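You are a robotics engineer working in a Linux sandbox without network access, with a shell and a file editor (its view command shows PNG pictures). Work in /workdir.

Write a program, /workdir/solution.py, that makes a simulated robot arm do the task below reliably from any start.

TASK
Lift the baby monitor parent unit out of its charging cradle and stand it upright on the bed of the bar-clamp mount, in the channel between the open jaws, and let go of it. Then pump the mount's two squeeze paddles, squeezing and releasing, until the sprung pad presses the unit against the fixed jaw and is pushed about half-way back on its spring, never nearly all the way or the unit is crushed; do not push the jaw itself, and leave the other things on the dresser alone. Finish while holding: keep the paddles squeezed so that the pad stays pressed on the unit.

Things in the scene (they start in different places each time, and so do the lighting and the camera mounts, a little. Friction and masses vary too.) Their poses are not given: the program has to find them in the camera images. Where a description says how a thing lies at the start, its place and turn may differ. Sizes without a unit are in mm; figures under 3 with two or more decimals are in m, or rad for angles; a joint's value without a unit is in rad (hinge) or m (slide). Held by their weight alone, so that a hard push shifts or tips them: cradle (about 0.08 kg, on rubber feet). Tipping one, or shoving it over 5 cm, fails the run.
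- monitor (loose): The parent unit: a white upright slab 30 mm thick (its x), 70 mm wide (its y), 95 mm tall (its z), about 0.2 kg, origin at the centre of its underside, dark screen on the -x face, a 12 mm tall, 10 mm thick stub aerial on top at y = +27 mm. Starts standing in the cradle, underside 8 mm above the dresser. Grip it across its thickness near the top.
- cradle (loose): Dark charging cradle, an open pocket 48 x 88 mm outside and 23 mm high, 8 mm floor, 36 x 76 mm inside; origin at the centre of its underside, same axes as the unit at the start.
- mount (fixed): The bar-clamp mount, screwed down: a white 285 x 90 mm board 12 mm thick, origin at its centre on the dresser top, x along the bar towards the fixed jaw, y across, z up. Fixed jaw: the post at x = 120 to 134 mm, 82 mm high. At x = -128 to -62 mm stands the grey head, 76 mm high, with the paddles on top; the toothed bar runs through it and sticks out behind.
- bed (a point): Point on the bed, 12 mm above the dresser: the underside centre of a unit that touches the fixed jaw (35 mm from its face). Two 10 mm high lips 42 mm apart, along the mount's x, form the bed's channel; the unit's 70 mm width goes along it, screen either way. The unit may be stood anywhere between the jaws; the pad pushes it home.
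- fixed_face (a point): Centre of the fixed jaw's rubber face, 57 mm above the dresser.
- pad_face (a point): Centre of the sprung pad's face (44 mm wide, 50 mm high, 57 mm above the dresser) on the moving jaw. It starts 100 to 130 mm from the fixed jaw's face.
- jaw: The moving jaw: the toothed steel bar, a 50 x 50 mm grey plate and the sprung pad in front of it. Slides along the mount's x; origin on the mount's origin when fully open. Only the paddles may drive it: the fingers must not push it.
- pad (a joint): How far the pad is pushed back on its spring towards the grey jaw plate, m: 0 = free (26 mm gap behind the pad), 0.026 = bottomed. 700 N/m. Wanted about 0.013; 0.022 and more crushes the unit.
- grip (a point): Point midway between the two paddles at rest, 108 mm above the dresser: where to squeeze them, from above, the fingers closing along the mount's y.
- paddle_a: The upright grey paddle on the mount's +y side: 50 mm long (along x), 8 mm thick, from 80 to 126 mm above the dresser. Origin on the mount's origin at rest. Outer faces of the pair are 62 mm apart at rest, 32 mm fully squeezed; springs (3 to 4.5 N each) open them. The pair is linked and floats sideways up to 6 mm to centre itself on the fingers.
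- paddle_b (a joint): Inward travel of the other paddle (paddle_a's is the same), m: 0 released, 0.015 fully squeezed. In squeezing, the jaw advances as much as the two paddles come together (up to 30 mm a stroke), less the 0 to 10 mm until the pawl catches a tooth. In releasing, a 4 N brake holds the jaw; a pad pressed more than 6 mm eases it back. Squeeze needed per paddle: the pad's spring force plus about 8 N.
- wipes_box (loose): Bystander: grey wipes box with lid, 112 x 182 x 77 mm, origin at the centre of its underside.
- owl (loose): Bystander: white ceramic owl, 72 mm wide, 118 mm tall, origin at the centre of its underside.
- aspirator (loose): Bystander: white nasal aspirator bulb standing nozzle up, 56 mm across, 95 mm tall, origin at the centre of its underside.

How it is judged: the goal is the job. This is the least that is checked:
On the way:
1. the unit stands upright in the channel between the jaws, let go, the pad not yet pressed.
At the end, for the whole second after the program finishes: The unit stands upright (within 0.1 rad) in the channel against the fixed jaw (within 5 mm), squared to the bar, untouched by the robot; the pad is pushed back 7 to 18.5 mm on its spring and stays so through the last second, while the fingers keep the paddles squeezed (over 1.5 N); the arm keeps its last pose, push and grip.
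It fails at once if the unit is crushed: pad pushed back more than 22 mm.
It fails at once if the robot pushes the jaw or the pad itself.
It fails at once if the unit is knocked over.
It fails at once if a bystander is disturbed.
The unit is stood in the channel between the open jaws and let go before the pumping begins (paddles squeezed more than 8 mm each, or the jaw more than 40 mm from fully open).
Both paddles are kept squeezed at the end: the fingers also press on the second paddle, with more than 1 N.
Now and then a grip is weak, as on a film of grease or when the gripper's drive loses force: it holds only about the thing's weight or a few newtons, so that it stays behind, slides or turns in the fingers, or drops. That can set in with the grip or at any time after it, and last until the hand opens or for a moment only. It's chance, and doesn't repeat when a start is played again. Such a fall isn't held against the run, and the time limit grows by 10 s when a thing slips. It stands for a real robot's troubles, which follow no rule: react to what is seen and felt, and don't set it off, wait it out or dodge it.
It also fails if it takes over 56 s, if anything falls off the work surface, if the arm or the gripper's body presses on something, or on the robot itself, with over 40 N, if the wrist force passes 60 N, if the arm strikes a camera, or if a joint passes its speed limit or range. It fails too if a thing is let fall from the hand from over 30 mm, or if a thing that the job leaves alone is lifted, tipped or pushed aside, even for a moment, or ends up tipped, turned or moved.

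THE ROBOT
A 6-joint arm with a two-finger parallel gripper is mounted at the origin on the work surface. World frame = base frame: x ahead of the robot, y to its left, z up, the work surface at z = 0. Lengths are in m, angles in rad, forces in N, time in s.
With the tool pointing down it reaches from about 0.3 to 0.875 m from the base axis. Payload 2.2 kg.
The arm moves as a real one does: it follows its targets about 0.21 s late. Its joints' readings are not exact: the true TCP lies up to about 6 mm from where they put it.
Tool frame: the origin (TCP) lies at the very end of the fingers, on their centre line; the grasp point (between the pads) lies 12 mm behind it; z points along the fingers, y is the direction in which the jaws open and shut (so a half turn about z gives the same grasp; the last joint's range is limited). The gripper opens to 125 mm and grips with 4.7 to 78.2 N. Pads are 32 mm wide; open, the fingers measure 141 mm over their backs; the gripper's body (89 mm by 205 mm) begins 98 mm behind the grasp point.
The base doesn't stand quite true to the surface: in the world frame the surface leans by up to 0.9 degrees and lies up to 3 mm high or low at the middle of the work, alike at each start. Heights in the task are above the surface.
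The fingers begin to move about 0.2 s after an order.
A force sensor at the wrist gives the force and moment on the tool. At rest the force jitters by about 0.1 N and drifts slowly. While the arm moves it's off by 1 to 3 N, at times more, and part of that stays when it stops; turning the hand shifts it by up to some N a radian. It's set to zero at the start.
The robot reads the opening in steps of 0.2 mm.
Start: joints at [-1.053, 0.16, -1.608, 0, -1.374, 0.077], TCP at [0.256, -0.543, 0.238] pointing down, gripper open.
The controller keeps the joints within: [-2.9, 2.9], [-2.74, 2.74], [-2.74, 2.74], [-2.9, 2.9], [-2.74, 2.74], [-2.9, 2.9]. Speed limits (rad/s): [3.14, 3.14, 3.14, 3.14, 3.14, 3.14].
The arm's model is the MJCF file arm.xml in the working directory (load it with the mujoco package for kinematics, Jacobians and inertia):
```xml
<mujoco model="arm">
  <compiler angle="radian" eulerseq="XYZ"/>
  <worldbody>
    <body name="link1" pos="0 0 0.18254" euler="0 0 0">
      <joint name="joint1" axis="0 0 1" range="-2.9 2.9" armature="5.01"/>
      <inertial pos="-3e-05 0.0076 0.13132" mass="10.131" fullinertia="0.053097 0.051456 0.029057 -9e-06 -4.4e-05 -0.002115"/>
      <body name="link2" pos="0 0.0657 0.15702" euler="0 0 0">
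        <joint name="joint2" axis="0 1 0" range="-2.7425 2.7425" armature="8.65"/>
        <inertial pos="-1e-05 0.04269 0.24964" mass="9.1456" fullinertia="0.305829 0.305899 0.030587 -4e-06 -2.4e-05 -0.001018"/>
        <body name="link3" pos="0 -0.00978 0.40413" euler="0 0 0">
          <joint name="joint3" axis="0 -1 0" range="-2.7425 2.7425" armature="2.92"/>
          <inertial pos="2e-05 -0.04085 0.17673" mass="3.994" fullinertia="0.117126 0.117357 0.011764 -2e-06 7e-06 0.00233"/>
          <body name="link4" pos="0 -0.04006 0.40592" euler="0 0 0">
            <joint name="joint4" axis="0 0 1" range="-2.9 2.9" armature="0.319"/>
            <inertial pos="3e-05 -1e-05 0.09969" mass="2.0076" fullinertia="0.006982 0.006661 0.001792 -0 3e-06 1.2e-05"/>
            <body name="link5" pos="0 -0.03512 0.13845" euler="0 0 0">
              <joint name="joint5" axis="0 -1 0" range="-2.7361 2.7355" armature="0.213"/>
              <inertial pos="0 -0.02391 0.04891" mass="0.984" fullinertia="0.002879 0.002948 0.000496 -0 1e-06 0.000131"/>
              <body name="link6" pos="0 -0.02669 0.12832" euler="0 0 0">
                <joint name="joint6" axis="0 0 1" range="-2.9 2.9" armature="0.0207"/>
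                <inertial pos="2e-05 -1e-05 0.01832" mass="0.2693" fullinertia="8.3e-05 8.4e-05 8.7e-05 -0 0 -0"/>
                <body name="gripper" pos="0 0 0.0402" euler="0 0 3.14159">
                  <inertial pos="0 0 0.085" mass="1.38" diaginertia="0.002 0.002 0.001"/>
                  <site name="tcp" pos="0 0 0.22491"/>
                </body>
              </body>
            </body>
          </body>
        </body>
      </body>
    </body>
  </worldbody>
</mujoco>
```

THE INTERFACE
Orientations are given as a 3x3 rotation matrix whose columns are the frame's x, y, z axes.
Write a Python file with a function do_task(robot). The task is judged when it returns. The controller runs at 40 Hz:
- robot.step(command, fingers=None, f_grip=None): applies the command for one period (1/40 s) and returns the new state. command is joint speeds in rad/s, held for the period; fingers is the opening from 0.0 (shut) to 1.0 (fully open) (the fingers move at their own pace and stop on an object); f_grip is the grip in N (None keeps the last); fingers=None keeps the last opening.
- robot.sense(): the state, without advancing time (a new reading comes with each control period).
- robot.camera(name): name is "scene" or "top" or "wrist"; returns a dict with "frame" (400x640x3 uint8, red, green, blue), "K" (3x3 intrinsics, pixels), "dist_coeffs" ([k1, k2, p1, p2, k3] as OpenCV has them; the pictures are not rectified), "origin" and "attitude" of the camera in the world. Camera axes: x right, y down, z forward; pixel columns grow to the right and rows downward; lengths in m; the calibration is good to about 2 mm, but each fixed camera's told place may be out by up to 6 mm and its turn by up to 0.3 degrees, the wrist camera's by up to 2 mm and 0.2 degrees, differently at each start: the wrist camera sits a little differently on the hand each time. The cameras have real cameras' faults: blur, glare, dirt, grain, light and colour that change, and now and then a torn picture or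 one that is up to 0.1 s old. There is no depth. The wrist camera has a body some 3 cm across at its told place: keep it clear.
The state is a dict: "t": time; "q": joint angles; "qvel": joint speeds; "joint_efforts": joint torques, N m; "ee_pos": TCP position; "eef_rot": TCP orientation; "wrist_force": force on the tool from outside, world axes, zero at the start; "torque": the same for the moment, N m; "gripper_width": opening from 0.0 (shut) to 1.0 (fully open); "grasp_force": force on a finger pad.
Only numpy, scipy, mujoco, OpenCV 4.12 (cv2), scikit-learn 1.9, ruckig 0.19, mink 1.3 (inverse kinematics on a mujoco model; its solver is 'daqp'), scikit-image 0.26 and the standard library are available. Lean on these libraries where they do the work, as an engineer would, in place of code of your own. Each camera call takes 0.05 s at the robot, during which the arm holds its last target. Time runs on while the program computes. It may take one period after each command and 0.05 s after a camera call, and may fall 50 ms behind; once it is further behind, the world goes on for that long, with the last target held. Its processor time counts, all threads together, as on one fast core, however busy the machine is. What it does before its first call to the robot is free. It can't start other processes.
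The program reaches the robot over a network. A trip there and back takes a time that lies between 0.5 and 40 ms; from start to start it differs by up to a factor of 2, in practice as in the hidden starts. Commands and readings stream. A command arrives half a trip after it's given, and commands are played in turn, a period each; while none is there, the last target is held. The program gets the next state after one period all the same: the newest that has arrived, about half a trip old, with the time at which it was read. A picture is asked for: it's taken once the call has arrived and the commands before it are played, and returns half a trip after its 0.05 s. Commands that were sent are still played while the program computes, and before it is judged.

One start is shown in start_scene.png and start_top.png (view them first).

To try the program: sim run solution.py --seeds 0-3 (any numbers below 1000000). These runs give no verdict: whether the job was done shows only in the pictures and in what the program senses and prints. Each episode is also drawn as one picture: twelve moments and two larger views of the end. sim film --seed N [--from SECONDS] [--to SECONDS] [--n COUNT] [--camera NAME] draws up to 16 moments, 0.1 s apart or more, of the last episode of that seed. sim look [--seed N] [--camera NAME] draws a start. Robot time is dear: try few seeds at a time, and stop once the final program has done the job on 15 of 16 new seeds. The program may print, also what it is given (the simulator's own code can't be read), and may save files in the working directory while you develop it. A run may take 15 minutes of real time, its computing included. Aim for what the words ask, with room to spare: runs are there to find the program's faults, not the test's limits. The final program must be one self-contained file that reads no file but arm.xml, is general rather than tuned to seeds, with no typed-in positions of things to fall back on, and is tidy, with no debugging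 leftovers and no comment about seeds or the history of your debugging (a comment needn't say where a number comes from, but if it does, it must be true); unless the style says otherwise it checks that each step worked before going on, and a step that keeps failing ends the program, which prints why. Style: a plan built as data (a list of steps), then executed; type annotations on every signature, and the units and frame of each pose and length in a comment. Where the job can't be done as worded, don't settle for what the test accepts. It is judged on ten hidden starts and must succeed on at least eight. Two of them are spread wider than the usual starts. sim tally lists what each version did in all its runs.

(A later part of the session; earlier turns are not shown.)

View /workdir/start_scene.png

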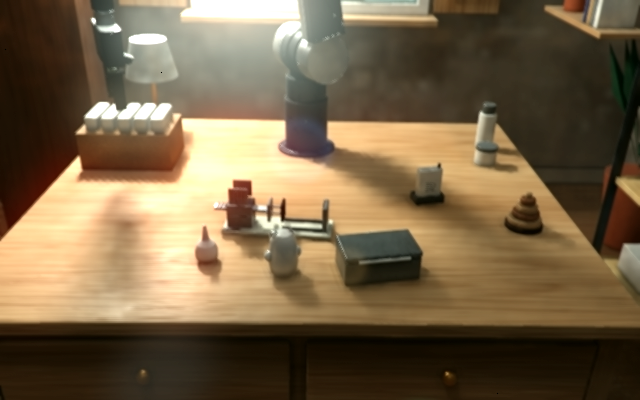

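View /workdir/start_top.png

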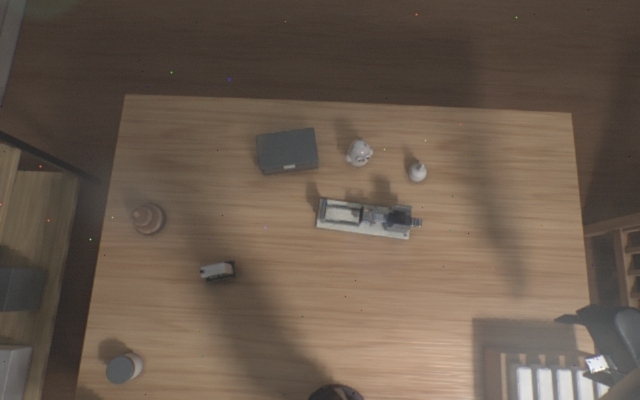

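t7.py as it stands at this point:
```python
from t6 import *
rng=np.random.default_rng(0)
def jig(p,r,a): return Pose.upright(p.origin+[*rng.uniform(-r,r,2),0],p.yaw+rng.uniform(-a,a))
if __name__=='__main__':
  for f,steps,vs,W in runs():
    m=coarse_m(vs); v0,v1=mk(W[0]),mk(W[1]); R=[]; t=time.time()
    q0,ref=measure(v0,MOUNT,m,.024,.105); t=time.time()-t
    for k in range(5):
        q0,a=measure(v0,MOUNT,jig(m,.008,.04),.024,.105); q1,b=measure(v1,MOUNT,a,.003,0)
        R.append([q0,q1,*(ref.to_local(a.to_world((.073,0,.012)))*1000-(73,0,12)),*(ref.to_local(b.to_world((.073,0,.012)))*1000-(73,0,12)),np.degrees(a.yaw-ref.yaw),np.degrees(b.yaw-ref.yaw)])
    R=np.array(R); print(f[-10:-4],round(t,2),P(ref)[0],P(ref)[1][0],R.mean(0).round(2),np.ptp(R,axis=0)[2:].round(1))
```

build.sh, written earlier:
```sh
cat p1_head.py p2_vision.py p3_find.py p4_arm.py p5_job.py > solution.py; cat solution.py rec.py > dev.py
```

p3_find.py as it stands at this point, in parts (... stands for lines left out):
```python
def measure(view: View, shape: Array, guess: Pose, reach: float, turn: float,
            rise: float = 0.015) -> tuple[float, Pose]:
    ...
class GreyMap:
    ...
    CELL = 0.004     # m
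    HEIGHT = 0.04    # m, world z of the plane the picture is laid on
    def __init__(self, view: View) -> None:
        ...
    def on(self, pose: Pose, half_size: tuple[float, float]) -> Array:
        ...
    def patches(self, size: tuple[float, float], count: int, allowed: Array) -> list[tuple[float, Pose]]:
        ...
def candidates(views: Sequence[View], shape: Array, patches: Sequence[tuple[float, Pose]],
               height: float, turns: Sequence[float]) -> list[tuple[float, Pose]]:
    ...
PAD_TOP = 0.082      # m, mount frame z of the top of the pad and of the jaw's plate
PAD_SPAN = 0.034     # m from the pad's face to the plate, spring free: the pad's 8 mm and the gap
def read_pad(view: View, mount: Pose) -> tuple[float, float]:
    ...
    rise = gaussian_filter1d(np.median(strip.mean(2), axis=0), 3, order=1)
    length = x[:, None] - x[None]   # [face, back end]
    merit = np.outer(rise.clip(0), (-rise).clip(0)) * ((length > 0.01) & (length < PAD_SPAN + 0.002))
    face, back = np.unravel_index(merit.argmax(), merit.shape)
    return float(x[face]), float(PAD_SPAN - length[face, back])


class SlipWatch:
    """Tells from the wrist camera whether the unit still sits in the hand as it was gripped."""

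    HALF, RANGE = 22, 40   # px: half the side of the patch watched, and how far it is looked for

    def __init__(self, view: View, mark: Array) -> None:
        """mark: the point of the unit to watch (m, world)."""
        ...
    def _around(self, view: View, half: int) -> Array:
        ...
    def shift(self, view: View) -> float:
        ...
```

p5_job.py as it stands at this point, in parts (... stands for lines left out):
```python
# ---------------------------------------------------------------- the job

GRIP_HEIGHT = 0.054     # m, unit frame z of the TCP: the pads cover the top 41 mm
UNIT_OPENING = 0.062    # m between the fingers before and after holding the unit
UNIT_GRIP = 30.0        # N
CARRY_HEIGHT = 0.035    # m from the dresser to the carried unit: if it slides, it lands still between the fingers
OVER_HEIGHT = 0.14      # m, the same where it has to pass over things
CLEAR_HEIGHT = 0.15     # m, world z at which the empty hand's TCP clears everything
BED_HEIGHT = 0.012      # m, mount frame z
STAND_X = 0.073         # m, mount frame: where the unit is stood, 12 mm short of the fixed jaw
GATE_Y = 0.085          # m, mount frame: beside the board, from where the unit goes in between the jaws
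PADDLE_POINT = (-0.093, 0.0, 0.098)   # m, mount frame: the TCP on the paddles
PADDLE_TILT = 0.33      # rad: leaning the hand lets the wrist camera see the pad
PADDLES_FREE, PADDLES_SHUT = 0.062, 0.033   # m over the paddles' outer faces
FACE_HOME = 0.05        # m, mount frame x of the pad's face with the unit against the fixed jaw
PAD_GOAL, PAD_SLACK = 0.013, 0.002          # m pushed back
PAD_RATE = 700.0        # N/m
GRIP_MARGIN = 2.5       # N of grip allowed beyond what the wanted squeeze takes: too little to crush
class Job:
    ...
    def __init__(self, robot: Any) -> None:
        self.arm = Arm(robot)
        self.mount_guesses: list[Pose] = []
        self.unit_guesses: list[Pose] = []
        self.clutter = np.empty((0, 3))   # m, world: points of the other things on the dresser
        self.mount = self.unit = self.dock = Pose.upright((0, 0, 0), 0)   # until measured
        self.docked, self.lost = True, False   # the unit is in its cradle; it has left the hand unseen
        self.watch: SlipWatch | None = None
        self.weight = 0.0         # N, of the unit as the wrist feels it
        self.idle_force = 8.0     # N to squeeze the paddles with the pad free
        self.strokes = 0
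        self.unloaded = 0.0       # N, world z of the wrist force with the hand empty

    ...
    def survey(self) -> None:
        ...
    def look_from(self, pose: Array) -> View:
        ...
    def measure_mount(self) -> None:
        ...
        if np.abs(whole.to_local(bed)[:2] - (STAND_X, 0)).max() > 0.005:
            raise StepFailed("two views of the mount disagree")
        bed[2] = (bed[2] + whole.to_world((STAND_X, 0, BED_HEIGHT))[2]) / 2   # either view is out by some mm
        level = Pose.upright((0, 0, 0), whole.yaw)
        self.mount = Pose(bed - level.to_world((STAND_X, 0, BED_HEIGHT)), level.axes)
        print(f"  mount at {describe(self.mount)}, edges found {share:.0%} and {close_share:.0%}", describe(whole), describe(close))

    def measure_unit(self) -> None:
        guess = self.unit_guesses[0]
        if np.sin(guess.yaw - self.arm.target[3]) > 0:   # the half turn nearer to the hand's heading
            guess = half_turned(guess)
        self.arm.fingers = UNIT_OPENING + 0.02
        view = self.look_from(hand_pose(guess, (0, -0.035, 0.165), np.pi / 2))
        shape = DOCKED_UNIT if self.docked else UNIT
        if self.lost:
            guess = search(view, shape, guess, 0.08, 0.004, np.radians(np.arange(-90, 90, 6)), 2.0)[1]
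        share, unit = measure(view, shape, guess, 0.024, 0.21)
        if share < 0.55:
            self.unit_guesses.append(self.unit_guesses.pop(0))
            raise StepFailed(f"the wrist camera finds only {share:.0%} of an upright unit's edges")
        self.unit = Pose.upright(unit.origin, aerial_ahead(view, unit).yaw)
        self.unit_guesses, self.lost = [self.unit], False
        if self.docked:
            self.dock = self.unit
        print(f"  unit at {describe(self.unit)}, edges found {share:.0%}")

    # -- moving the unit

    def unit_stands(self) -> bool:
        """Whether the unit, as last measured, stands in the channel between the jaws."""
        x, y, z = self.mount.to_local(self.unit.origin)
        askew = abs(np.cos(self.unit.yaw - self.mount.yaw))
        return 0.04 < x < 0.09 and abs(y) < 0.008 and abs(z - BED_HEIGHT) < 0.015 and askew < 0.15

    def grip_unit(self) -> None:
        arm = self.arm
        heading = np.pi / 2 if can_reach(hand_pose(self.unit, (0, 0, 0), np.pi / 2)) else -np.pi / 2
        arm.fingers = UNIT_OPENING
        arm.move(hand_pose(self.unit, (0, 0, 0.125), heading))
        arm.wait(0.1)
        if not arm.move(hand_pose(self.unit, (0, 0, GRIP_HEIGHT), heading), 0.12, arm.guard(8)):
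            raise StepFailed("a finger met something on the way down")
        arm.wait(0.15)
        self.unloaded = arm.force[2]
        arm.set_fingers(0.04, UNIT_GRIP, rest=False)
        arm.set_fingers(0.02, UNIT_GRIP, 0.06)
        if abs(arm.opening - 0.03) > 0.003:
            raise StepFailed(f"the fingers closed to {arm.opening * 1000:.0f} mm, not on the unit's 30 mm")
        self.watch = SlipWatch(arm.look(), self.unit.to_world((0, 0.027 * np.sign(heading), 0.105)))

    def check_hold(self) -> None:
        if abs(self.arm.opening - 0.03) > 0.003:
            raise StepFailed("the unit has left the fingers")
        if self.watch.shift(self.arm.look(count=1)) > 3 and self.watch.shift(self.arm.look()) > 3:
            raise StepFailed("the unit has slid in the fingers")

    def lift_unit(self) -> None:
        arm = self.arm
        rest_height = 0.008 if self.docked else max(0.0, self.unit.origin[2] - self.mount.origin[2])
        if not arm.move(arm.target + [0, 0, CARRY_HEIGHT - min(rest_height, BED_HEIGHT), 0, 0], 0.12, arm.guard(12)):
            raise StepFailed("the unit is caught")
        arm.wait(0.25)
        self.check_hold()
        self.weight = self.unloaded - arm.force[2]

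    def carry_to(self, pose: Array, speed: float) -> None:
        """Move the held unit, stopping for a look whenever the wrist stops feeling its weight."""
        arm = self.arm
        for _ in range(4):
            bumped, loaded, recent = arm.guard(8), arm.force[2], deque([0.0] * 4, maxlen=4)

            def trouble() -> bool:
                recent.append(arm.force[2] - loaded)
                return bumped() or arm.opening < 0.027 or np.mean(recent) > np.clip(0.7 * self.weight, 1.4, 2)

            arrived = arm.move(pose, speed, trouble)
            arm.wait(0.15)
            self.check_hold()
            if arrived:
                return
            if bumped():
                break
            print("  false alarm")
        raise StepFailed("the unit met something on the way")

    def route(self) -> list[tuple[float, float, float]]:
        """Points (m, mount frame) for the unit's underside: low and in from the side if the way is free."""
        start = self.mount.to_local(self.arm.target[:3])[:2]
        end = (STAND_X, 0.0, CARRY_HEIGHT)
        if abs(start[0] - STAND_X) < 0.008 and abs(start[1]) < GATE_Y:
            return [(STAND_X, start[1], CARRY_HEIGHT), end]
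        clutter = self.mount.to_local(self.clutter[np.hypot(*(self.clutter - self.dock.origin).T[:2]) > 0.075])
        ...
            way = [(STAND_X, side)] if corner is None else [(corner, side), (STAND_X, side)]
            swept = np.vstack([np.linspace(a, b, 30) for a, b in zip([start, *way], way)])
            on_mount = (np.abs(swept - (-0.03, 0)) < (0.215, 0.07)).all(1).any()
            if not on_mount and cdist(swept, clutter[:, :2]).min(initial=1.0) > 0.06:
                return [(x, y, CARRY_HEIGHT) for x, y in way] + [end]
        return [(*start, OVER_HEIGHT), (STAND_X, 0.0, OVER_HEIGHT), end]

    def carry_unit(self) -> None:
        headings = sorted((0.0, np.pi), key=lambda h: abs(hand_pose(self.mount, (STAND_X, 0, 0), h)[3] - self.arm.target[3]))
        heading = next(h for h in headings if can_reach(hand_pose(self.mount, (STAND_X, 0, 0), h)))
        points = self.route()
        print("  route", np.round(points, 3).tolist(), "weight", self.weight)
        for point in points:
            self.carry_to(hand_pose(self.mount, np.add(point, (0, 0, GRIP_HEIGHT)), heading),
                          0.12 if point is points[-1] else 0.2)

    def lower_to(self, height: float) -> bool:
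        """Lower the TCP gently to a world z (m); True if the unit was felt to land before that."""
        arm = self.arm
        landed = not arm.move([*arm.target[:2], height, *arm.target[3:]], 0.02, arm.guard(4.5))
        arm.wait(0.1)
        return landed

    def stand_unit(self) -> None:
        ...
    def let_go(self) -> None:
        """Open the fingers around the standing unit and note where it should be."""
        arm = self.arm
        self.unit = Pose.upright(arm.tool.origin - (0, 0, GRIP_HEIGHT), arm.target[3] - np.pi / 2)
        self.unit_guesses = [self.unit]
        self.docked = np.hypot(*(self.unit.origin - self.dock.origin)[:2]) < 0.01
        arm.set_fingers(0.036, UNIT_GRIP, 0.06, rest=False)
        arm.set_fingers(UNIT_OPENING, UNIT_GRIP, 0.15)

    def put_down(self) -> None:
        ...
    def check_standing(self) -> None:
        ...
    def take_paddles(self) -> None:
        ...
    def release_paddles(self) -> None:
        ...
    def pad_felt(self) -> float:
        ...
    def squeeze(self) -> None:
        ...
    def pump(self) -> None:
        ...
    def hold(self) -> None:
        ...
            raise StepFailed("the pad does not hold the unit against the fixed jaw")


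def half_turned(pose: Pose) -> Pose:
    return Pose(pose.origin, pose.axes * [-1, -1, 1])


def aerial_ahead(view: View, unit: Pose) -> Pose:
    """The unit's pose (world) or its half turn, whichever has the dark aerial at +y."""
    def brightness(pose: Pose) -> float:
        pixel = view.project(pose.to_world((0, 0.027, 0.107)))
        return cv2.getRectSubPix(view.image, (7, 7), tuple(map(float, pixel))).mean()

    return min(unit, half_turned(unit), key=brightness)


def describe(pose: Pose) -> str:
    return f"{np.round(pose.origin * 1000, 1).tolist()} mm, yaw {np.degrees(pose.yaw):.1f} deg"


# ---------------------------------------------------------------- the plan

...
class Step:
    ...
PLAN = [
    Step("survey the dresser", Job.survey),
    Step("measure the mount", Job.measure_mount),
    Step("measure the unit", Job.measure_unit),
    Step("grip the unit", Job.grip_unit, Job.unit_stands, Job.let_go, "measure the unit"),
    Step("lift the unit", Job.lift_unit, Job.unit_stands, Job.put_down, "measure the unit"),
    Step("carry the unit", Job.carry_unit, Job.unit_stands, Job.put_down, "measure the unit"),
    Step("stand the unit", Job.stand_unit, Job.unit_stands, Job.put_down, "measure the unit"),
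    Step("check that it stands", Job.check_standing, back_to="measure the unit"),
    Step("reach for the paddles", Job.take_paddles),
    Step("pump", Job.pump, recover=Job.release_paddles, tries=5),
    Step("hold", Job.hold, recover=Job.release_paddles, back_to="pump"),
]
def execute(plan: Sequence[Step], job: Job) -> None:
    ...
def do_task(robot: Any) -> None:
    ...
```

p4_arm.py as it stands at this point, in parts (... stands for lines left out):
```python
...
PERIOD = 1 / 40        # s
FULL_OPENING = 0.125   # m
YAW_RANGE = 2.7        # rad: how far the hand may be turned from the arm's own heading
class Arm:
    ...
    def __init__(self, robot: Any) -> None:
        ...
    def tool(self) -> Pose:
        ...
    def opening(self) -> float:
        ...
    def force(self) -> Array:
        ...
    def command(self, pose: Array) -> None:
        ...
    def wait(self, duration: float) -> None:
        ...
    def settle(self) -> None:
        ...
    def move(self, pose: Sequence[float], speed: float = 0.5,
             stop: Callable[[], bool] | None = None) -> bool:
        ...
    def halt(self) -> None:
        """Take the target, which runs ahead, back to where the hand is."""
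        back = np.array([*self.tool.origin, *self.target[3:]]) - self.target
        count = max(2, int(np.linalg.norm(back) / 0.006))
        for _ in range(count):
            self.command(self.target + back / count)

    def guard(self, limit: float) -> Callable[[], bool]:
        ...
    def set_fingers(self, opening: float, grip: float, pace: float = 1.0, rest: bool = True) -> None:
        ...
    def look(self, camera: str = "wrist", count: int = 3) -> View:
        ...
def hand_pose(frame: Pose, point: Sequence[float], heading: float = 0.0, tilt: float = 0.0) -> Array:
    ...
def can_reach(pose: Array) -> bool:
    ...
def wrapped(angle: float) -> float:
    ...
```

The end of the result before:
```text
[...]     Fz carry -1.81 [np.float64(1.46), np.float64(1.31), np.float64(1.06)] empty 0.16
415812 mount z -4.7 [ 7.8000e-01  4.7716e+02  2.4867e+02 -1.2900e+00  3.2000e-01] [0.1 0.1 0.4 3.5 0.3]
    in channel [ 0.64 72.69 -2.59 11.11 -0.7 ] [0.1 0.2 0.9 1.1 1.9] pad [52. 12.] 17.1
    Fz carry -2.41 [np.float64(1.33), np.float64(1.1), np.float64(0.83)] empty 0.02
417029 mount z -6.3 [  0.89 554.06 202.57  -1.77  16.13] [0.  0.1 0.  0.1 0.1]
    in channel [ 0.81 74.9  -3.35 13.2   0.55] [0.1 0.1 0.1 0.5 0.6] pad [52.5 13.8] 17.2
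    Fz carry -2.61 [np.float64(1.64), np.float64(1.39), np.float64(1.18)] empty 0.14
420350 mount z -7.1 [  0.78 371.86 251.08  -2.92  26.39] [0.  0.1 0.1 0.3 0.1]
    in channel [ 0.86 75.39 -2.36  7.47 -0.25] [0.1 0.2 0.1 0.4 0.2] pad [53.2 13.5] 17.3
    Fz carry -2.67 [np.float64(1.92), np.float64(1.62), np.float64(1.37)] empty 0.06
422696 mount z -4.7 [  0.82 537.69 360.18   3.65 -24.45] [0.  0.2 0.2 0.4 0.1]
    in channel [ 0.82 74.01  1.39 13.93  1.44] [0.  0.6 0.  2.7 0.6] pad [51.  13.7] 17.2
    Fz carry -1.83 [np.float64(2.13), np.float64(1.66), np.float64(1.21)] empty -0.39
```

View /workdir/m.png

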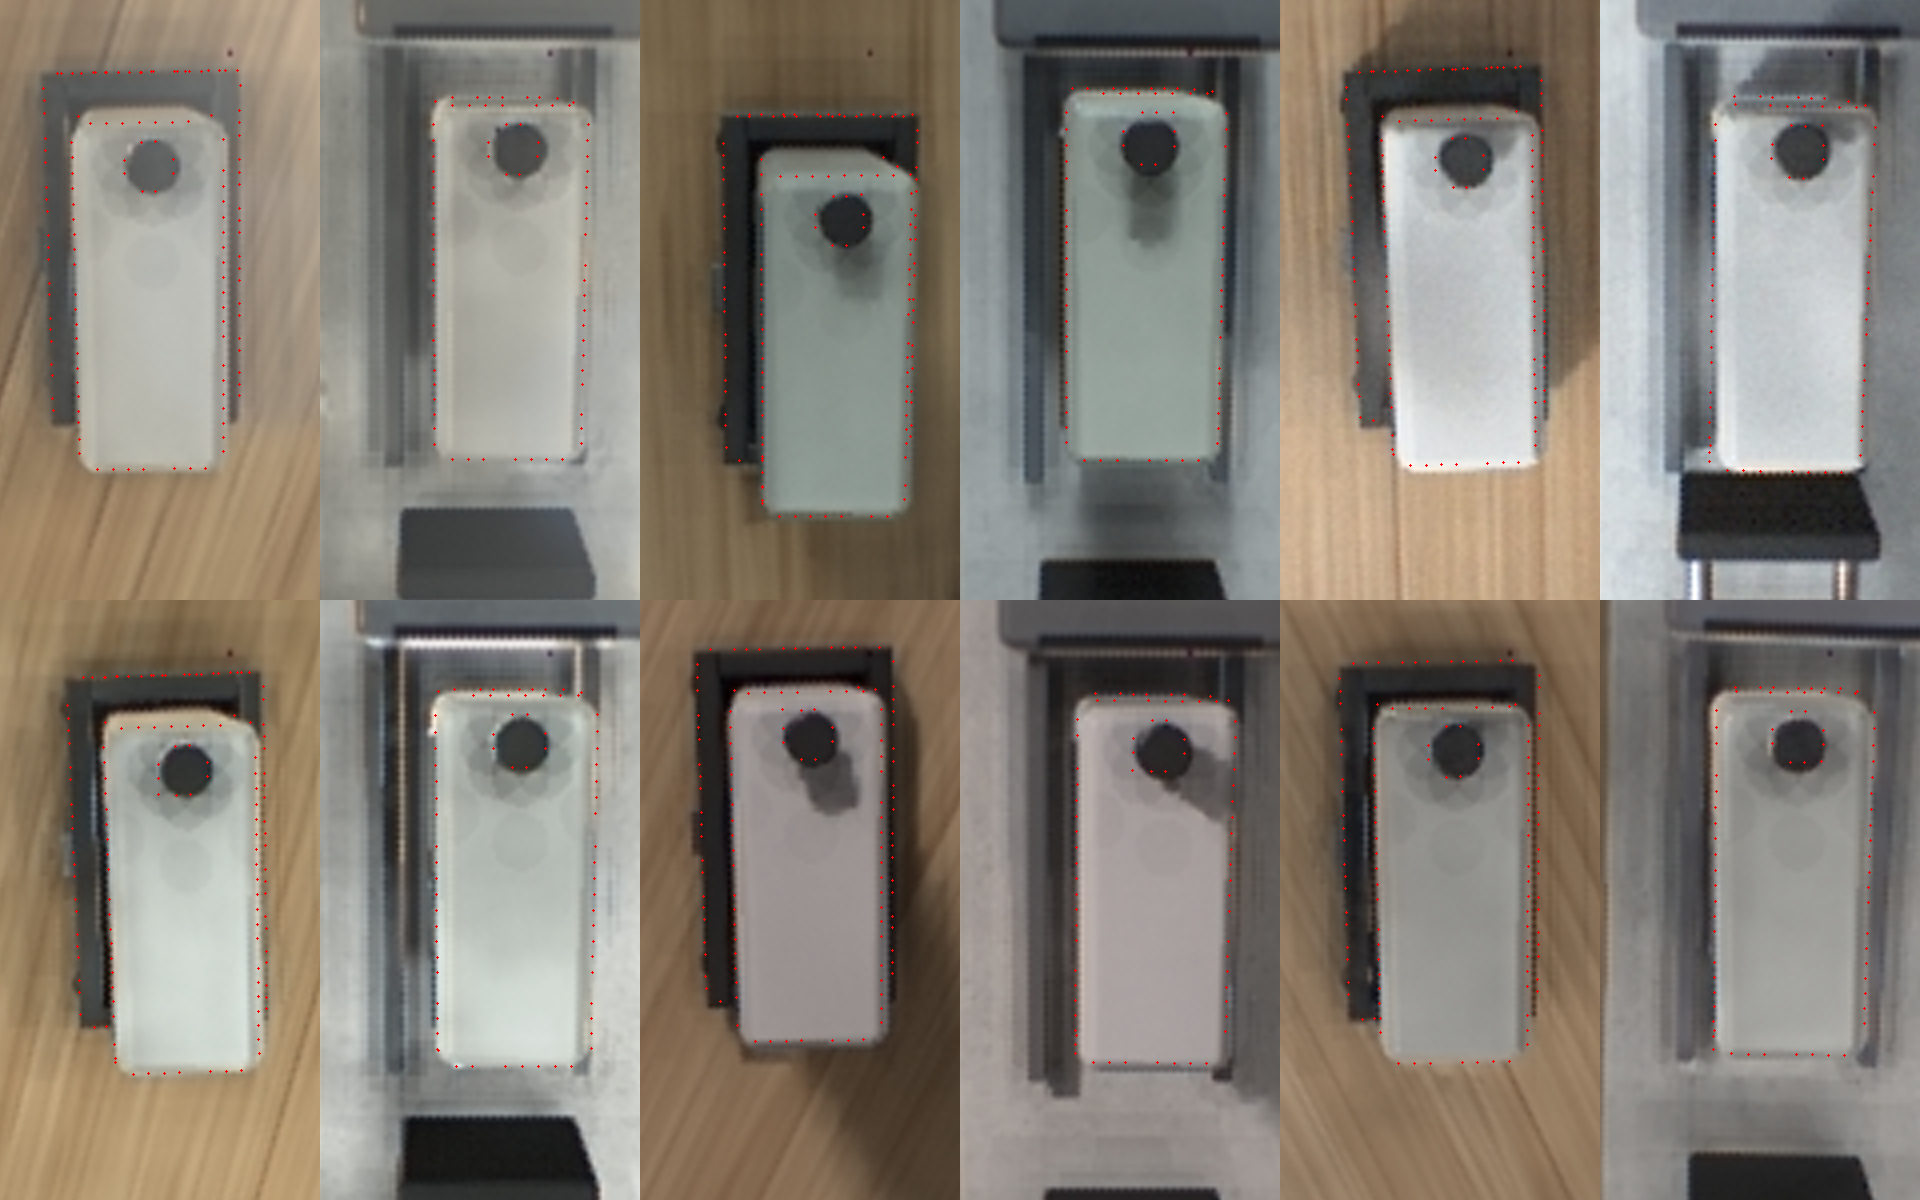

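```bash
cd /workdir; python - <<'E'
s=open('p3_find.py').read()
old=s[s.index("class SlipWatch"):]
s=s.replace(old,'''def find_aerial(view: View, top: Array, reach: int) -> tuple[float, Array]:
    """Look within reach (px) of a world point (m) for the aerial's top, a dark disc on white.

    Returns its likeness (up to 1) and where it lies (m, camera frame) if as deep as that point.
    """
    depth = view.camera.to_local(top)[2]
    radius = view.K[0, 0] * 0.005 / depth
    half = round(1.5 * radius)
    disc = np.clip(np.hypot(*np.mgrid[-half:half + 1, -half:half + 1]) - radius + 1, 0, 2).astype(np.float32)
    centre, side = view.project(top), 2 * (half + reach) + 1
    window = cv2.getRectSubPix(cv2.cvtColor(view.image, cv2.COLOR_RGB2GRAY), (side, side), tuple(centre))
    _, likeness, _, place = cv2.minMaxLoc(cv2.matchTemplate(window.astype(np.float32), disc, cv2.TM_CCOEFF_NORMED))
    return likeness, depth * np.linalg.solve(view.K, [*(centre + place - reach), 1])


''')
open('p3_find.py','w').write(s)
E
sh build.sh; cat > t9.py <<'E'
from t7 import *
for f,steps,vs,W in list(runs()):
    out=[]
    for w in W:
        if w[0][2]['grasp_force']>24 and w[0][2]['t']<20:
            v=mk(w); top=v.hand[0].to_world((.027,0,-.053)); l,p=find_aerial(v,top,30)
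            out.append((round(l,2),((p-v.camera.to_local(top))*1000).round(1).tolist()[:2]))
    print(out)
    m=coarse_m(vs); q,m=measure(mk(W[0]),MOUNT,m,.024,.105)
    i=[k for k,w in enumerate(W) if k>4 and w[0][2]['ee_pos'][2]>.13][0]; v=mk(W[i])
    q,u=measure(v,UNIT,Pose.upright(m.to_world((.073,0,.012)),m.yaw-np.pi/2),.024,.21,0)
    print('   ',round(q,2),[round(find_aerial(v,u.to_world((0,y,.107)),4)[0],2) for y in (.027,-.027)], 'tcp at touchdown',m.to_local([s[3]['ee_pos'] for s in steps if s[3]['grasp_force']>24 and s[3]['t']<21][-1]).round(4))
E
python t9.py
```

```text
[(0.94, [1.8, 0.4]), (0.95, [2.2, 0.4]), (0.89, [1.7, 0.9]), (0.89, [2.2, 0.4])]
    0.72 [0.98, -0.03] tcp at touchdown [ 0.0714 -0.0022  0.0591]
[(0.9, [1.3, 0.0]), (0.91, [1.3, 0.0]), (0.87, [0.9, 1.3]), (0.85, [1.3, 0.4])]
    0.69 [0.94, -0.12] tcp at touchdown [ 0.0724 -0.002   0.0672]
[(0.82, [0.0, 1.3]), (0.82, [-0.4, 1.3]), (0.82, [-0.9, 1.3]), (0.76, [-0.4, 1.8]), (0.76, [0.0, 1.3])]
    0.92 [0.85, -0.12] tcp at touchdown [ 0.0745 -0.0019  0.0599]
[(0.93, [1.8, 1.8]), (0.92, [1.8, 1.8]), (0.89, [1.7, 2.6]), (0.89, [2.2, 2.2])]
    0.64 [0.82, -0.12] tcp at touchdown [ 0.0725 -0.0019  0.0603]
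[(0.91, [1.3, 1.8]), (0.91, [1.3, 1.8]), (0.91, [0.9, 2.2]), (0.91, [1.3, 2.2]), (0.91, [1.8, 1.3])]
    0.78 [0.96, -0.1] tcp at touchdown [ 0.0728 -0.0021  0.0593]
[(0.71, [2.2, 3.1]), (0.72, [2.2, 3.1]), (0.69, [2.2, 1.8]), (0.7, [1.8, 1.8]), (0.7, [2.2, 2.6]), (0.71, [2.2, 2.6])]
    0.9 [0.86, 0.13] tcp at touchdown [ 0.0746 -0.0012  0.0602]
[(0.93, [0.9, -0.9]), (0.92, [0.9, -0.4]), (0.89, [1.8, -2.2]), (0.91, [0.9, 0.0]), (0.92, [1.3, 0.0]), (0.92, [1.3, -0.9])]
    0.83 [0.94, -0.15] tcp at touchdown [0.0722 0.0023 0.0653]
```

```bash
cd /workdir; cat > t10.py <<'E'
from t7 import *
M=mujoco.MjModel.from_xml_path('arm.xml'); D=mujoco.MjData(M)
for f,steps,vs,W in list(runs())[2:5]:
    q=W[0][0][2]['q']*0; q=np.array(pickle.load(open(f,'rb'))[1][0][2]['q']); 
    print(f)
    for i,s in enumerate(steps):
        q=q+s[0]/40; D.qpos[:]=q; mujoco.mj_kinematics(M,D)
        if 13.5<s[3]['t']<17 and i%6==0: print(round(s[3]['t'],2),(D.site_xpos[0]*1000).round(1),((s[3]['ee_pos']-D.site_xpos[0])*1000).round(1),s[3]['wrist_force'].round(1))
E
python t10.py
```

```text
data/run_1799214305117.pkl
13.71 [458.3 143.9  80.2] [0.3 0.6 0.3] [-0.5  0.5 -2.2]
13.86 [467.5 146.1  80.2] [-8.9 -2.   0.2] [-0.3  0.9 -2.2]
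14.01 [485.4 150.3  80.2] [-21.7  -5.4  -0.4] [-1.3 -0.7 -2.4]
14.16 [503.4 154.5  80.2] [-23.2  -5.8   0.1] [ 0.1  1.1 -0.5]
14.31 [521.4 158.8  80.2] [-24.2  -6.3  -0.2] [-0.6  0.1 -2. ]
14.46 [537.6 162.6  80.2] [-22.6  -6.   -0.5] [-0.8  2.3 -2.5]
14.61 [540.8 163.4  80.2] [-9.3 -3.  -0.8] [ 1.   1.2 -1.9]
14.76 [540.8 163.4  80.2] [-2.2 -1.4 -0.6] [ 0.3  0.8 -2.1]
14.97 [540.8 163.4  77.9] [-0.  -0.7  2.5] [-0.4  0.5 -1.7]
15.12 [540.8 163.4  74.1] [-0.3 -0.8  5.1] [-1.   0.1 -1.8]
15.28 [540.8 163.4  70.4] [ 1.4 -0.3  6.3] [-0.5  1.  -2.1]
15.43 [540.8 163.4  66.6] [ 1.3 -0.4  6.2] [-0.3 -0.1 -1.1]
15.57 [540.8 163.4  62.9] [ 0.8 -0.6  5.6] [-0.8  0.6 -2. ]
15.72 [540.8 163.4  59.1] [ 0.7 -0.6  5.6] [-0.5  0.6 -2.3]
15.88 [540.8 163.4  55.4] [ 0.7 -0.7  5.5] [-0.6  0.2 -1.9]
16.02 [540.8 163.4  51.6] [ 0.7 -0.7  5.5] [-0.7  0.6 -1.8]
16.18 [541.2 163.   51.3] [ 0.5 -0.2  2.9] [-3.5  1.   3.7]
16.32 [541.5 162.6  54.1] [ 1.2  0.3 -0.1] [-2.4  0.8 12.7]
16.48 [541.5 162.6  54.1] [ 1.1  0.3 -0.1] [-2.5  2.1  9.5]
16.62 [541.5 162.6  54.1] [ 1.2  0.2 -0. ] [-1.8  2.1  8.1]
16.77 [541.5 162.6  54.1] [ 0.1 -0.9 -1.3] [-0.3  0.4 -1.1]
16.93 [541.5 162.6  54.1] [ 0.1 -0.9 -0.9] [0.1 0.5 0.2]
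data/run_1799214415812.pkl
13.56 [444.3   6.5  83.2] [-0.4 -0.   0.5] [-0.4 -0.3 -2.7]
13.71 [458.2   5.7  83.2] [-14.4   0.3   0.1] [-1.4 -0.5 -2.6]
13.86 [476.2   4.8  83.2] [-23.6   0.7  -0.3] [-0.4 -1.1 -1.6]
14.01 [494.2   3.9  83.2] [-24.9   0.6  -0. ] [-1.7  0.2 -3.1]
14.16 [512.2   2.9  83.2] [-25.2   0.5  -0.2] [-0.4  0.4 -1.4]
14.31 [526.4   2.2  83.2] [-20.8   0.3  -0.1] [-1.2  0.7 -1.9]
14.46 [527.8   2.1  83.2] [-6.7 -0.5 -0.1] [ 0.2  0.2 -2.7]
14.68 [527.8   2.1  83.2] [-1.  -0.8 -0.1] [-0.3 -0.8 -2.5]
14.82 [527.8   2.1  80.7] [-0.  -0.7  2.8] [-0.7 -0.5 -2.4]
14.97 [527.8   2.1  77.7] [-0.5 -0.8  4.3] [-1.4 -0.4 -2.5]
15.12 [527.8   2.1  74.7] [ 1.2 -0.6  5.3] [-0.1 -0.  -2.5]
15.28 [527.8   2.1  71.7] [ 1.2 -0.7  5.1] [-0.5 -0.4 -2.8]
15.43 [527.8   2.1  68.7] [ 0.6 -0.7  4.6] [-0.2 -0.1 -2.6]
15.57 [527.8   2.1  65.7] [ 0.5 -0.7  4.5] [-0.8 -0.2 -2.7]
15.72 [527.8   2.1  62.7] [ 0.5 -0.7  4.5] [-0.3 -0.1 -2.3]
15.88 [527.8   2.1  59.7] [ 0.4 -0.7  4.4] [-0.4 -0.8 -2.9]
16.02 [527.8   2.1  56.7] [ 0.4 -0.7  4.4] [-0.5 -0.6 -2.1]
16.18 [527.8   2.1  53.7] [ 0.4 -0.7  4.4] [-0.7 -0.7 -2.2]
16.32 [528.3   1.7  53.9] [ 0.6 -0.4  2.7] [-2.3 -0.9  7.9]
16.48 [528.7   1.3  56.5] [ 0.7 -0.  -0.1] [-3.1  0.8 15.5]
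16.62 [528.7   1.3  56.5] [ 0.9 -0.2 -0. ] [-2.   1.1 10.1]
16.77 [528.7   1.3  56.5] [ 0.9 -0.2 -0. ] [-1.6  1.4  8.6]
16.93 [528.7   1.3  56.5] [-0.2 -0.8 -1.2] [-0.6 -1.  -0.1]
data/run_1799214417029.pkl
13.58 [436.4  19.7  81.6] [3.7 9.3 0.7] [-0.7 -0.8 -3.3]
13.8 [436.4  19.7  81.6] [1.4 0.4 0.5] [ 0.3 -0.3 -2.7]
13.95 [443.1  18.3  81.6] [-5.8  1.1  0.3] [ 0.3  0.4 -2.7]
14.1 [460.7  14.6  81.6] [-21.    3.6  -0.6] [-0.5  1.5 -3.6]
14.25 [478.7  10.9  81.6] [-24.6   4.3   0.1] [ 0.3 -0.6 -3. ]
14.4 [496.7   7.2  81.6] [-25.    4.4  -0.1] [ 1.5 -1.3 -2.5]
14.55 [513.9   3.6  81.6] [-24.4   4.2  -0.1] [ 0.   0.3 -2. ]
14.7 [519.6   2.5  81.6] [-12.    1.9  -0.1] [-0.2  0.3 -3.5]
14.85 [519.6   2.5  81.6] [-2.7 -0.2 -0.2] [ 1.  -0.6 -2.7]
15.07 [519.6   2.5  80.1] [-0.3 -0.6  1.7] [ 0.2 -0.  -2.7]
15.22 [519.6   2.5  77.1] [-0.3 -0.7  4. ] [ 0.4  0.  -2.8]
15.37 [519.6   2.5  74.1] [ 0.7 -0.6  5. ] [ 1.  -0.4 -2.6]
15.52 [519.6   2.5  71.1] [ 1.5 -0.6  5.4] [ 0.4 -0.2 -2.7]
15.67 [519.6   2.5  68.1] [ 0.7 -0.7  4.7] [ 0.5 -0.2 -2.9]
15.82 [519.6   2.5  65.1] [ 0.6 -0.7  4.5] [-0.1  0.4 -2.8]
15.97 [519.6   2.5  62.1] [ 0.5 -0.7  4.5] [ 0.1  0.3 -3.1]
16.12 [519.6   2.5  59.1] [ 0.4 -0.7  4.4] [ 0.7  0.1 -2.9]
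16.27 [519.6   2.5  56.1] [ 0.4 -0.7  4.4] [ 0.1 -0.2 -2.7]
16.42 [519.6   2.5  53.1] [ 0.4 -0.7  4.4] [ 0.2  0.3 -2.5]
16.57 [519.6   2.5  50.1] [ 0.4 -0.7  4.4] [ 0.5 -0.7 -2.8]
16.72 [520.5   1.7  53.9] [ 0.4 -0.1 -0.1] [-2.2  0.9 13.9]
16.87 [520.5   1.7  53.9] [ 0.7 -0.2 -0.1] [-2.3  2.  14.4]
```

```bash
cd /workdir; python - <<'E'
s=open('p5_job.py').read()
def rep(a,b,new):
    global s
    i=s.index(a); j=s.index(b,i); s=s[:i]+new+s[j:]
s=s.replace("        self.watch: SlipWatch | None = None\n","""        self.heading = np.pi / 2          # rad, unit frame: of the hand that holds it
        self.seat = np.zeros(3)           # m, unit frame: the TCP that holds it
        self.aerial = np.zeros(3)         # m, wrist camera frame: the held unit's aerial when gripped
""")
rep("    def measure_unit","    # -- moving the unit",'''    def support(self, point: Array) -> float:
        """World z (m) of what a unit out of its cradle stands on at a world point (m)."""
        on_board = (np.abs(self.mount.to_local(point)[:2]) < MOUNT[0, :2, 1]).all()
        return self.mount.origin[2] + BED_HEIGHT * on_board

    def measure_unit(self) -> None:
        guess = self.unit_guesses[0]
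        if np.sin(guess.yaw - self.arm.target[3]) > 0:   # the half turn nearer to the hand's heading
            guess = half_turned(guess)
        self.arm.fingers = UNIT_OPENING + 0.02
        view = self.look_from(hand_pose(guess, (0, -0.035, 0.165), np.pi / 2))
        if self.docked:
            share, unit = measure(view, DOCKED_UNIT, guess, 0.024, 0.21)
        else:
            if self.lost:
                guess = search(view, UNIT, guess, 0.08, 0.004, np.radians(np.arange(-90, 90, 6)), 2.0)[1]
            guess = Pose(np.array([*guess.origin[:2], self.support(guess.origin)]), guess.axes)
            share, unit = measure(view, UNIT, guess, 0.012, 0.14, 0.0)
        likeness, unit = max(((find_aerial(view, pose.to_world(AERIAL), 4)[0], pose)
                              for pose in (unit, half_turned(unit))), key=lambda found: found[0])
        print(f"  unit at {describe(unit)}, edges found {share:.0%}, aerial {likeness:.2f}")
        if share < 0.4 or likeness < 0.55:
            self.unit_guesses.append(self.unit_guesses.pop(0))
            self.lost = True
            raise StepFailed("the wrist camera shows no upright unit")
        self.unit = Pose.upright(unit.origin, unit.yaw)
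        self.unit_guesses, self.lost = [self.unit], False
        if self.docked:
            self.dock = self.unit

''')
rep("    def grip_unit","    def lift_unit",'''    def grip_unit(self) -> None:
        """Grip with the aerial on the camera's side or, if the wrist cannot turn so, still in its view."""
        arm = self.arm
        ahead = can_reach(hand_pose(self.unit, (0, 0, 0), np.pi / 2))
        self.heading = np.pi / 2 if ahead else -np.pi / 2
        self.seat = np.array([0, 0 if ahead else 0.014, GRIP_HEIGHT])
        arm.fingers = UNIT_OPENING
        arm.move(hand_pose(self.unit, (*self.seat[:2], 0.125), self.heading))
        arm.wait(0.1)
        if not arm.move(hand_pose(self.unit, self.seat, self.heading), 0.12, arm.guard(8)):
            raise StepFailed("a finger met something on the way down")
        arm.wait(0.2)
        self.unloaded = arm.force[2]
        arm.set_fingers(0.04, UNIT_GRIP, rest=False)
        arm.set_fingers(0.02, UNIT_GRIP, 0.06)
        if abs(arm.opening - 0.03) > 0.003:
            raise StepFailed(f"the fingers closed to {arm.opening * 1000:.0f} mm, not on the unit's 30 mm")
        view = arm.look()
        expected = arm.tool.origin + self.unit.axes @ (AERIAL - self.seat)
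        likeness, self.aerial = find_aerial(view, expected, 20)
        if likeness < 0.5:
            raise StepFailed("the unit is not seen between the fingers")
        # The fingers centre the unit, so its sideways offset in the picture is the camera's own error.
        seen = self.unit.axes.T @ (view.camera.to_world(self.aerial) - expected)
        self.seat[0] -= np.clip(seen[0], -0.003, 0.003)
        print("  seen", seen.round(4), round(likeness, 2))

    def slid(self, pictures: int) -> bool:
        view = self.arm.look(count=pictures)
        likeness, aerial = find_aerial(view, view.camera.to_world(self.aerial), 30)
        print(f"   watch {self.arm.state['t']:.2f} {likeness:.2f}", ((aerial - self.aerial) * 1000).round(1))
        return likeness < 0.5 or np.linalg.norm(aerial - self.aerial) > 0.003

    def check_hold(self) -> None:
        if abs(self.arm.opening - 0.03) > 0.003:
            raise StepFailed("the unit has left the fingers")
        if self.slid(1) and self.slid(3):
            raise StepFailed("the unit has slid in the fingers")

''')
rep("    def carry_to","    def route",'''    def carry_to(self, pose: Array, speed: float) -> None:
        """Move the held unit, stopping for a look whenever the wrist stops feeling its weight."""
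        arm = self.arm
        for _ in range(4):
            bumped, recent = arm.guard(8), deque([self.unloaded - 2] * 7, maxlen=7)

            def trouble() -> bool:
                recent.append(arm.force[2])
                return bumped() or arm.opening < 0.027 or np.mean(recent) > self.unloaded - 0.3

            arrived = arm.move(pose, speed, trouble)
            arm.wait(0.15)
            self.check_hold()
            if arrived:
                return
            if bumped():
                break
            print("  false alarm")
            self.unloaded += 0.5   # the unit is still there: the sensor has drifted
        raise StepFailed("the unit met something on the way")

''')
s=s.replace("        self.weight = self.unloaded - arm.force[2]\n","").replace("        self.weight = 0.0         # N, of the unit as the wrist feels it\n","")
s=s.replace("0.008 if self.docked else max(0.0, self.unit.origin[2] - self.mount.origin[2])","0.008 if self.docked else self.support(self.unit.origin) - self.mount.origin[2]").replace("min(rest_height, BED_HEIGHT)","rest_height")
rep("    def carry_unit","    def lower_to",'''    def carry_unit(self) -> None:
        def holding(point: Sequence[float], turn: float) -> Array:
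            return hand_pose(Pose.upright(self.mount.to_world(point), self.mount.yaw + turn), self.seat, self.heading)

        points = self.route()
        turn = min((turn for turn in (-np.pi / 2, np.pi / 2) if can_reach(holding(points[-1], turn))),
                   key=lambda turn: abs(holding(points[-1], turn)[3] - self.arm.target[3]))
        print("  route", np.round(points, 3).tolist())
        for point in points:
            self.carry_to(holding(point, turn), 0.12 if point is points[-1] else 0.2)

''')
rep("def aerial_ahead","def describe","")
s=s.replace("GRIP_HEIGHT = 0.054 ","AERIAL = np.array([0, 0.027, 0.107])   # m, unit frame: the aerial's top\nGRIP_HEIGHT = 0.054 ")
s=s.replace('''        self.unit = Pose.upright(arm.tool.origin - (0, 0, GRIP_HEIGHT), arm.target[3] - np.pi / 2)
''','''        level = Pose.upright((0, 0, 0), arm.target[3] - self.heading)
        self.unit = Pose(arm.tool.origin - level.to_world(self.seat), level.axes)
''')
open('p5_job.py','w').write(s)
s=open('p4_arm.py').read()
s=s.replace("count = max(2, int(np.linalg.norm(back) / 0.006))","count = max(2, int(np.linalg.norm(back) / 0.004))")
open('p4_arm.py','w').write(s)
E
sh build.sh; sim run dev.py --seeds 7-14 > out.txt; grep -v -E "s: (survey|measure|grip|lift|carry|stand|check|reach|pump|hold)|drawn|route" out.txt | cut -c1-150
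```

```text
seed 7: ran (29.39 s, 1.96 s of it while the program computed)
  peaks (forces smoothed over 0.04 s; joint_speed as a share of its limit): {'wrist_N': 4.4, 'joint_speed': 0.42}
  printed:
      mount at [589.4, -85.4, -7.0] mm, yaw 82.6 deg, edges found 78% and 89% [588.7, -86.3, -5.0] mm, yaw 82.6 deg [588.9, -85.2, -9.2] mm, yaw 82.3 
      unit at [385.2, 186.3, 4.9] mm, yaw -23.8 deg, edges found 84%, aerial 0.96
      seen [-0.0004 -0.     -0.    ] 0.9
       watch 11.74 0.91 [ 0.  0. -0.]
       watch 13.23 0.89 [ 0. -0.  0.]
       watch 14.40 0.84 [0.4 0.  0. ]
      landed -0.000223155502977683
      unit at [600.6, -2.4, 4.1] mm, yaw 172.8 deg, edges found 62%, aerial 0.23
      failed: the wrist camera shows no upright unit
      unit at [598.8, -14.8, 1.6] mm, yaw -8.2 deg, edges found 82%, aerial 0.92
      unit at [598.9, -14.7, 4.5] mm, yaw -8.5 deg, edges found 65%, aerial 0.92
      23.9 squeezed to 33.2 mm with 8.4 N
      25.8 squeezed to 33.2 mm with 9.2 N
      27.9 squeezed to 33.4 mm with 17.1 N
      pad pushed back 12.4 mm by feel, 12.5 mm by sight, face 51.5
     28.1 s: done
    data/run_1799214678927.pkl
seed 8: ran (26.94 s, 1.81 s of it while the program computed)
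  peaks (forces smoothed over 0.04 s; joint_speed as a share of its limit): {'wrist_N': 13.76, 'joint_speed': 0.55}
  printed:
      mount at [478.5, -13.2, -4.5] mm, yaw 98.4 deg, edges found 81% and 88% [478.5, -13.6, -4.0] mm, yaw 98.4 deg [477.9, -13.2, -5.4] mm, yaw 98.1 
      unit at [406.0, 230.5, 6.5] mm, yaw -18.8 deg, edges found 89%, aerial 0.95
      seen [-0.      0.0004 -0.0001] 0.91
       watch 11.94 0.91 [ 0. -0.  0.]
       watch 13.03 0.93 [0. 0. 0.]
       watch 14.20 0.90 [0. 0. 0.]
       watch 15.37 0.93 [0. 0. 0.]
      landed 0.002158343636342555
      unit at [468.7, 59.2, 7.3] mm, yaw 8.4 deg, edges found 86%, aerial 0.97
      23.4 squeezed to 33.2 mm with 8.9 N
      25.4 squeezed to 33.4 mm with 17.0 N
      pad pushed back 11.6 mm by feel, 12.5 mm by sight, face 51.3
     25.6 s: done
    data/run_1799214677151.pkl
seed 9: ran (31.04 s, 1.79 s of it while the program computed)
  peaks (forces smoothed over 0.04 s; joint_speed as a share of its limit): {'wrist_N': 13.62, 'joint_speed': 0.4}
  printed:
      mount at [466.4, -174.9, -5.9] mm, yaw 98.1 deg, edges found 76% and 84% [466.4, -174.9, -5.2] mm, yaw 98.1 deg [466.0, -175.0, -6.8] mm, yaw 97
      unit at [537.2, 379.7, 0.4] mm, yaw -11.9 deg, edges found 90%, aerial 0.87
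      seen [ 0.0022 -0.0009  0.0002] 0.75
       watch 12.82 0.75 [ 0. -0.  0.]
       watch 15.22 0.70 [ 0. -0.  0.]
       watch 16.40 0.84 [-0.   0.4 -0. ]
       watch 17.57 0.86 [-0.4 -0.  -0. ]
      landed -0.0014011033140289494
      unit at [455.7, -102.4, 6.4] mm, yaw 7.6 deg, edges found 74%, aerial 0.90
      25.8 squeezed to 33.2 mm with 8.4 N
      27.7 squeezed to 33.2 mm with 10.9 N
      29.4 squeezed to 42.1 mm with 17.5 N
      pad pushed back 12.9 mm by feel, 13.0 mm by sight, face 52.2
     29.7 s: done
    data/run_1799214681380.pkl
seed 10: ran (28.44 s, 1.9 s of it while the program computed)
  peaks (forces smoothed over 0.04 s; joint_speed as a share of its limit): {'wrist_N': 12.67, 'joint_speed': 0.37}
  printed:
      mount at [517.8, -124.2, -8.7] mm, yaw 80.2 deg, edges found 71% and 94% [517.2, -124.6, -7.6] mm, yaw 80.2 deg [517.5, -124.1, -10.1] mm, yaw 8
      unit at [463.2, 219.3, -0.0] mm, yaw -0.7 deg, edges found 81%, aerial 0.98
      seen [-0.0009 -0.0009  0.0002] 0.93
       watch 11.98 0.93 [-0. -0.  0.]
       watch 13.82 0.91 [-0.  0.  0.]
       watch 14.98 0.91 [ 0. -0. -0.]
      landed -0.00038118862145554433
      unit at [531.0, -53.0, 2.4] mm, yaw -10.2 deg, edges found 70%, aerial 0.91
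      23.1 squeezed to 33.2 mm with 8.4 N
      25.1 squeezed to 33.2 mm with 10.9 N
      26.9 squeezed to 42.1 mm with 17.4 N
      pad pushed back 12.8 mm by feel, 13.5 mm by sight, face 52.5
     27.0 s: done
    data/run_1799214672586.pkl
seed 11: ran (34.32 s, 1.74 s of it while the program computed)
  peaks (forces smoothed over 0.04 s; joint_speed as a share of its limit): {'wrist_N': 18.65, 'joint_speed': 0.39}
  printed:
      mount at [472.9, -146.5, -7.1] mm, yaw 76.7 deg, edges found 84% and 93% [472.8, -146.9, -5.9] mm, yaw 76.7 deg [472.5, -146.3, -8.6] mm, yaw 76
      unit at [401.6, 153.7, -4.9] mm, yaw 15.3 deg, edges found 78%, aerial 0.92
      seen [ 0.0022 -0.0026  0.0006] 0.87
       watch 11.73 0.87 [0. 0. 0.]
       watch 13.33 0.86 [-0.   0.4 -0. ]
       watch 14.51 0.93 [-0.   0.4 -0. ]
      landed -0.007070923973524414
      unit at [490.7, -75.7, 4.6] mm, yaw -14.0 deg, edges found 79%, aerial 0.95
      23.1 squeezed to 33.2 mm with 8.4 N
      25.1 squeezed to 33.2 mm with 8.4 N
      27.0 squeezed to 33.2 mm with 10.9 N
      28.8 squeezed to 42.1 mm with 17.4 N
      pad pushed back 12.8 mm by feel, 21.5 mm by sight, face 44.5
      failed: the pad is not held half-way back
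      30.7 squeezed to 42.1 mm with 17.4 N
      pad pushed back 12.9 mm by feel, 21.5 mm by sight, face 44.5
      failed: the pad is not held half-way back
      32.7 squeezed to 42.1 mm with 17.5 N
      pad pushed back 12.9 mm by feel, 21.5 mm by sight, face 44.5
      failed: the pad is not held half-way back
    Giving up: 'hold' failed 3 times, last because the pad is not held half-way back.
    data/run_1799214712985.pkl
seed 12: ran (29.22 s, 1.78 s of it while the program computed)
  peaks (forces smoothed over 0.04 s; joint_speed as a share of its limit): {'wrist_N': 13.06, 'joint_speed': 0.33}
  printed:
      mount at [608.7, -94.1, -6.3] mm, yaw 80.9 deg, edges found 79% and 93% [608.3, -95.0, -6.0] mm, yaw 80.9 deg [608.4, -94.0, -6.9] mm, yaw 80.7 
      unit at [558.5, 320.7, -0.4] mm, yaw 6.1 deg, edges found 80%, aerial 0.87
      seen [ 0.0009 -0.0013  0.0003] 0.69
       watch 12.08 0.70 [ 0. -0.  0.]
       watch 14.28 0.71 [0. 0. 0.]
       watch 15.45 0.68 [0. 0. 0.]
      landed -0.0032391433239390213
      unit at [621.2, -21.7, 4.1] mm, yaw -9.3 deg, edges found 82%, aerial 0.83
      23.8 squeezed to 33.2 mm with 8.4 N
      25.7 squeezed to 33.2 mm with 8.8 N
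      27.7 squeezed to 33.4 mm with 17.0 N
      pad pushed back 12.3 mm by feel, 12.5 mm by sight, face 51.3
     27.9 s: done
    data/run_1799214715258.pkl
seed 13: ran (29.26 s, 1.7 s of it while the program computed)
  peaks (forces smoothed over 0.04 s; joint_speed as a share of its limit): {'wrist_N': 10.55, 'joint_speed': 0.34}
  printed:
      mount at [582.7, -125.3, -6.6] mm, yaw 83.4 deg, edges found 81% and 90% [582.5, -126.0, -4.3] mm, yaw 83.4 deg [582.3, -125.1, -9.3] mm, yaw 83
      unit at [527.6, 300.2, -1.5] mm, yaw 28.7 deg, edges found 89%, aerial 0.86
      seen [ 0.0026 -0.0026  0.0006] 0.69
       watch 12.02 0.70 [0. 0. 0.]
       watch 14.28 0.68 [-0.  0.  0.]
       watch 15.45 0.66 [-0.  0.  0.]
      landed -0.004086892821729381
      unit at [591.2, -53.4, 5.5] mm, yaw -6.4 deg, edges found 74%, aerial 0.85
      23.8 squeezed to 33.2 mm with 8.4 N
      25.7 squeezed to 33.2 mm with 9.0 N
      27.7 squeezed to 33.4 mm with 17.1 N
      pad pushed back 12.3 mm by feel, 12.2 mm by sight, face 51.3
     27.9 s: done
    data/run_1799214714533.pkl
seed 14: ran (29.1 s, 1.75 s of it while the program computed)
  peaks (forces smoothed over 0.04 s; joint_speed as a share of its limit): {'wrist_N': 8.03, 'joint_speed': 0.41}
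  printed:
      mount at [644.4, -23.3, -7.5] mm, yaw 100.6 deg, edges found 86% and 91% [644.2, -23.9, -7.2] mm, yaw 100.6 deg [644.0, -23.3, -8.0] mm, yaw 100
      unit at [493.2, 355.5, -1.0] mm, yaw -5.6 deg, edges found 83%, aerial 0.87
      seen [ 0.0018 -0.0009  0.0002] 0.74
       watch 12.17 0.74 [ 0.  0. -0.]
       watch 14.33 0.74 [0.  0.4 0. ]
       watch 15.49 0.75 [0.  0.4 0. ]
      landed -0.0032410674225463454
      unit at [630.8, 49.1, 3.0] mm, yaw 10.5 deg, edges found 76%, aerial 0.85
      23.8 squeezed to 33.2 mm with 8.4 N
      25.7 squeezed to 33.2 mm with 10.9 N
      27.6 squeezed to 42.4 mm with 17.3 N
      pad pushed back 12.7 mm by feel, 13.5 mm by sight, face 51.0
     27.8 s: done
    data/run_1799214715505.pkl
8 run
```

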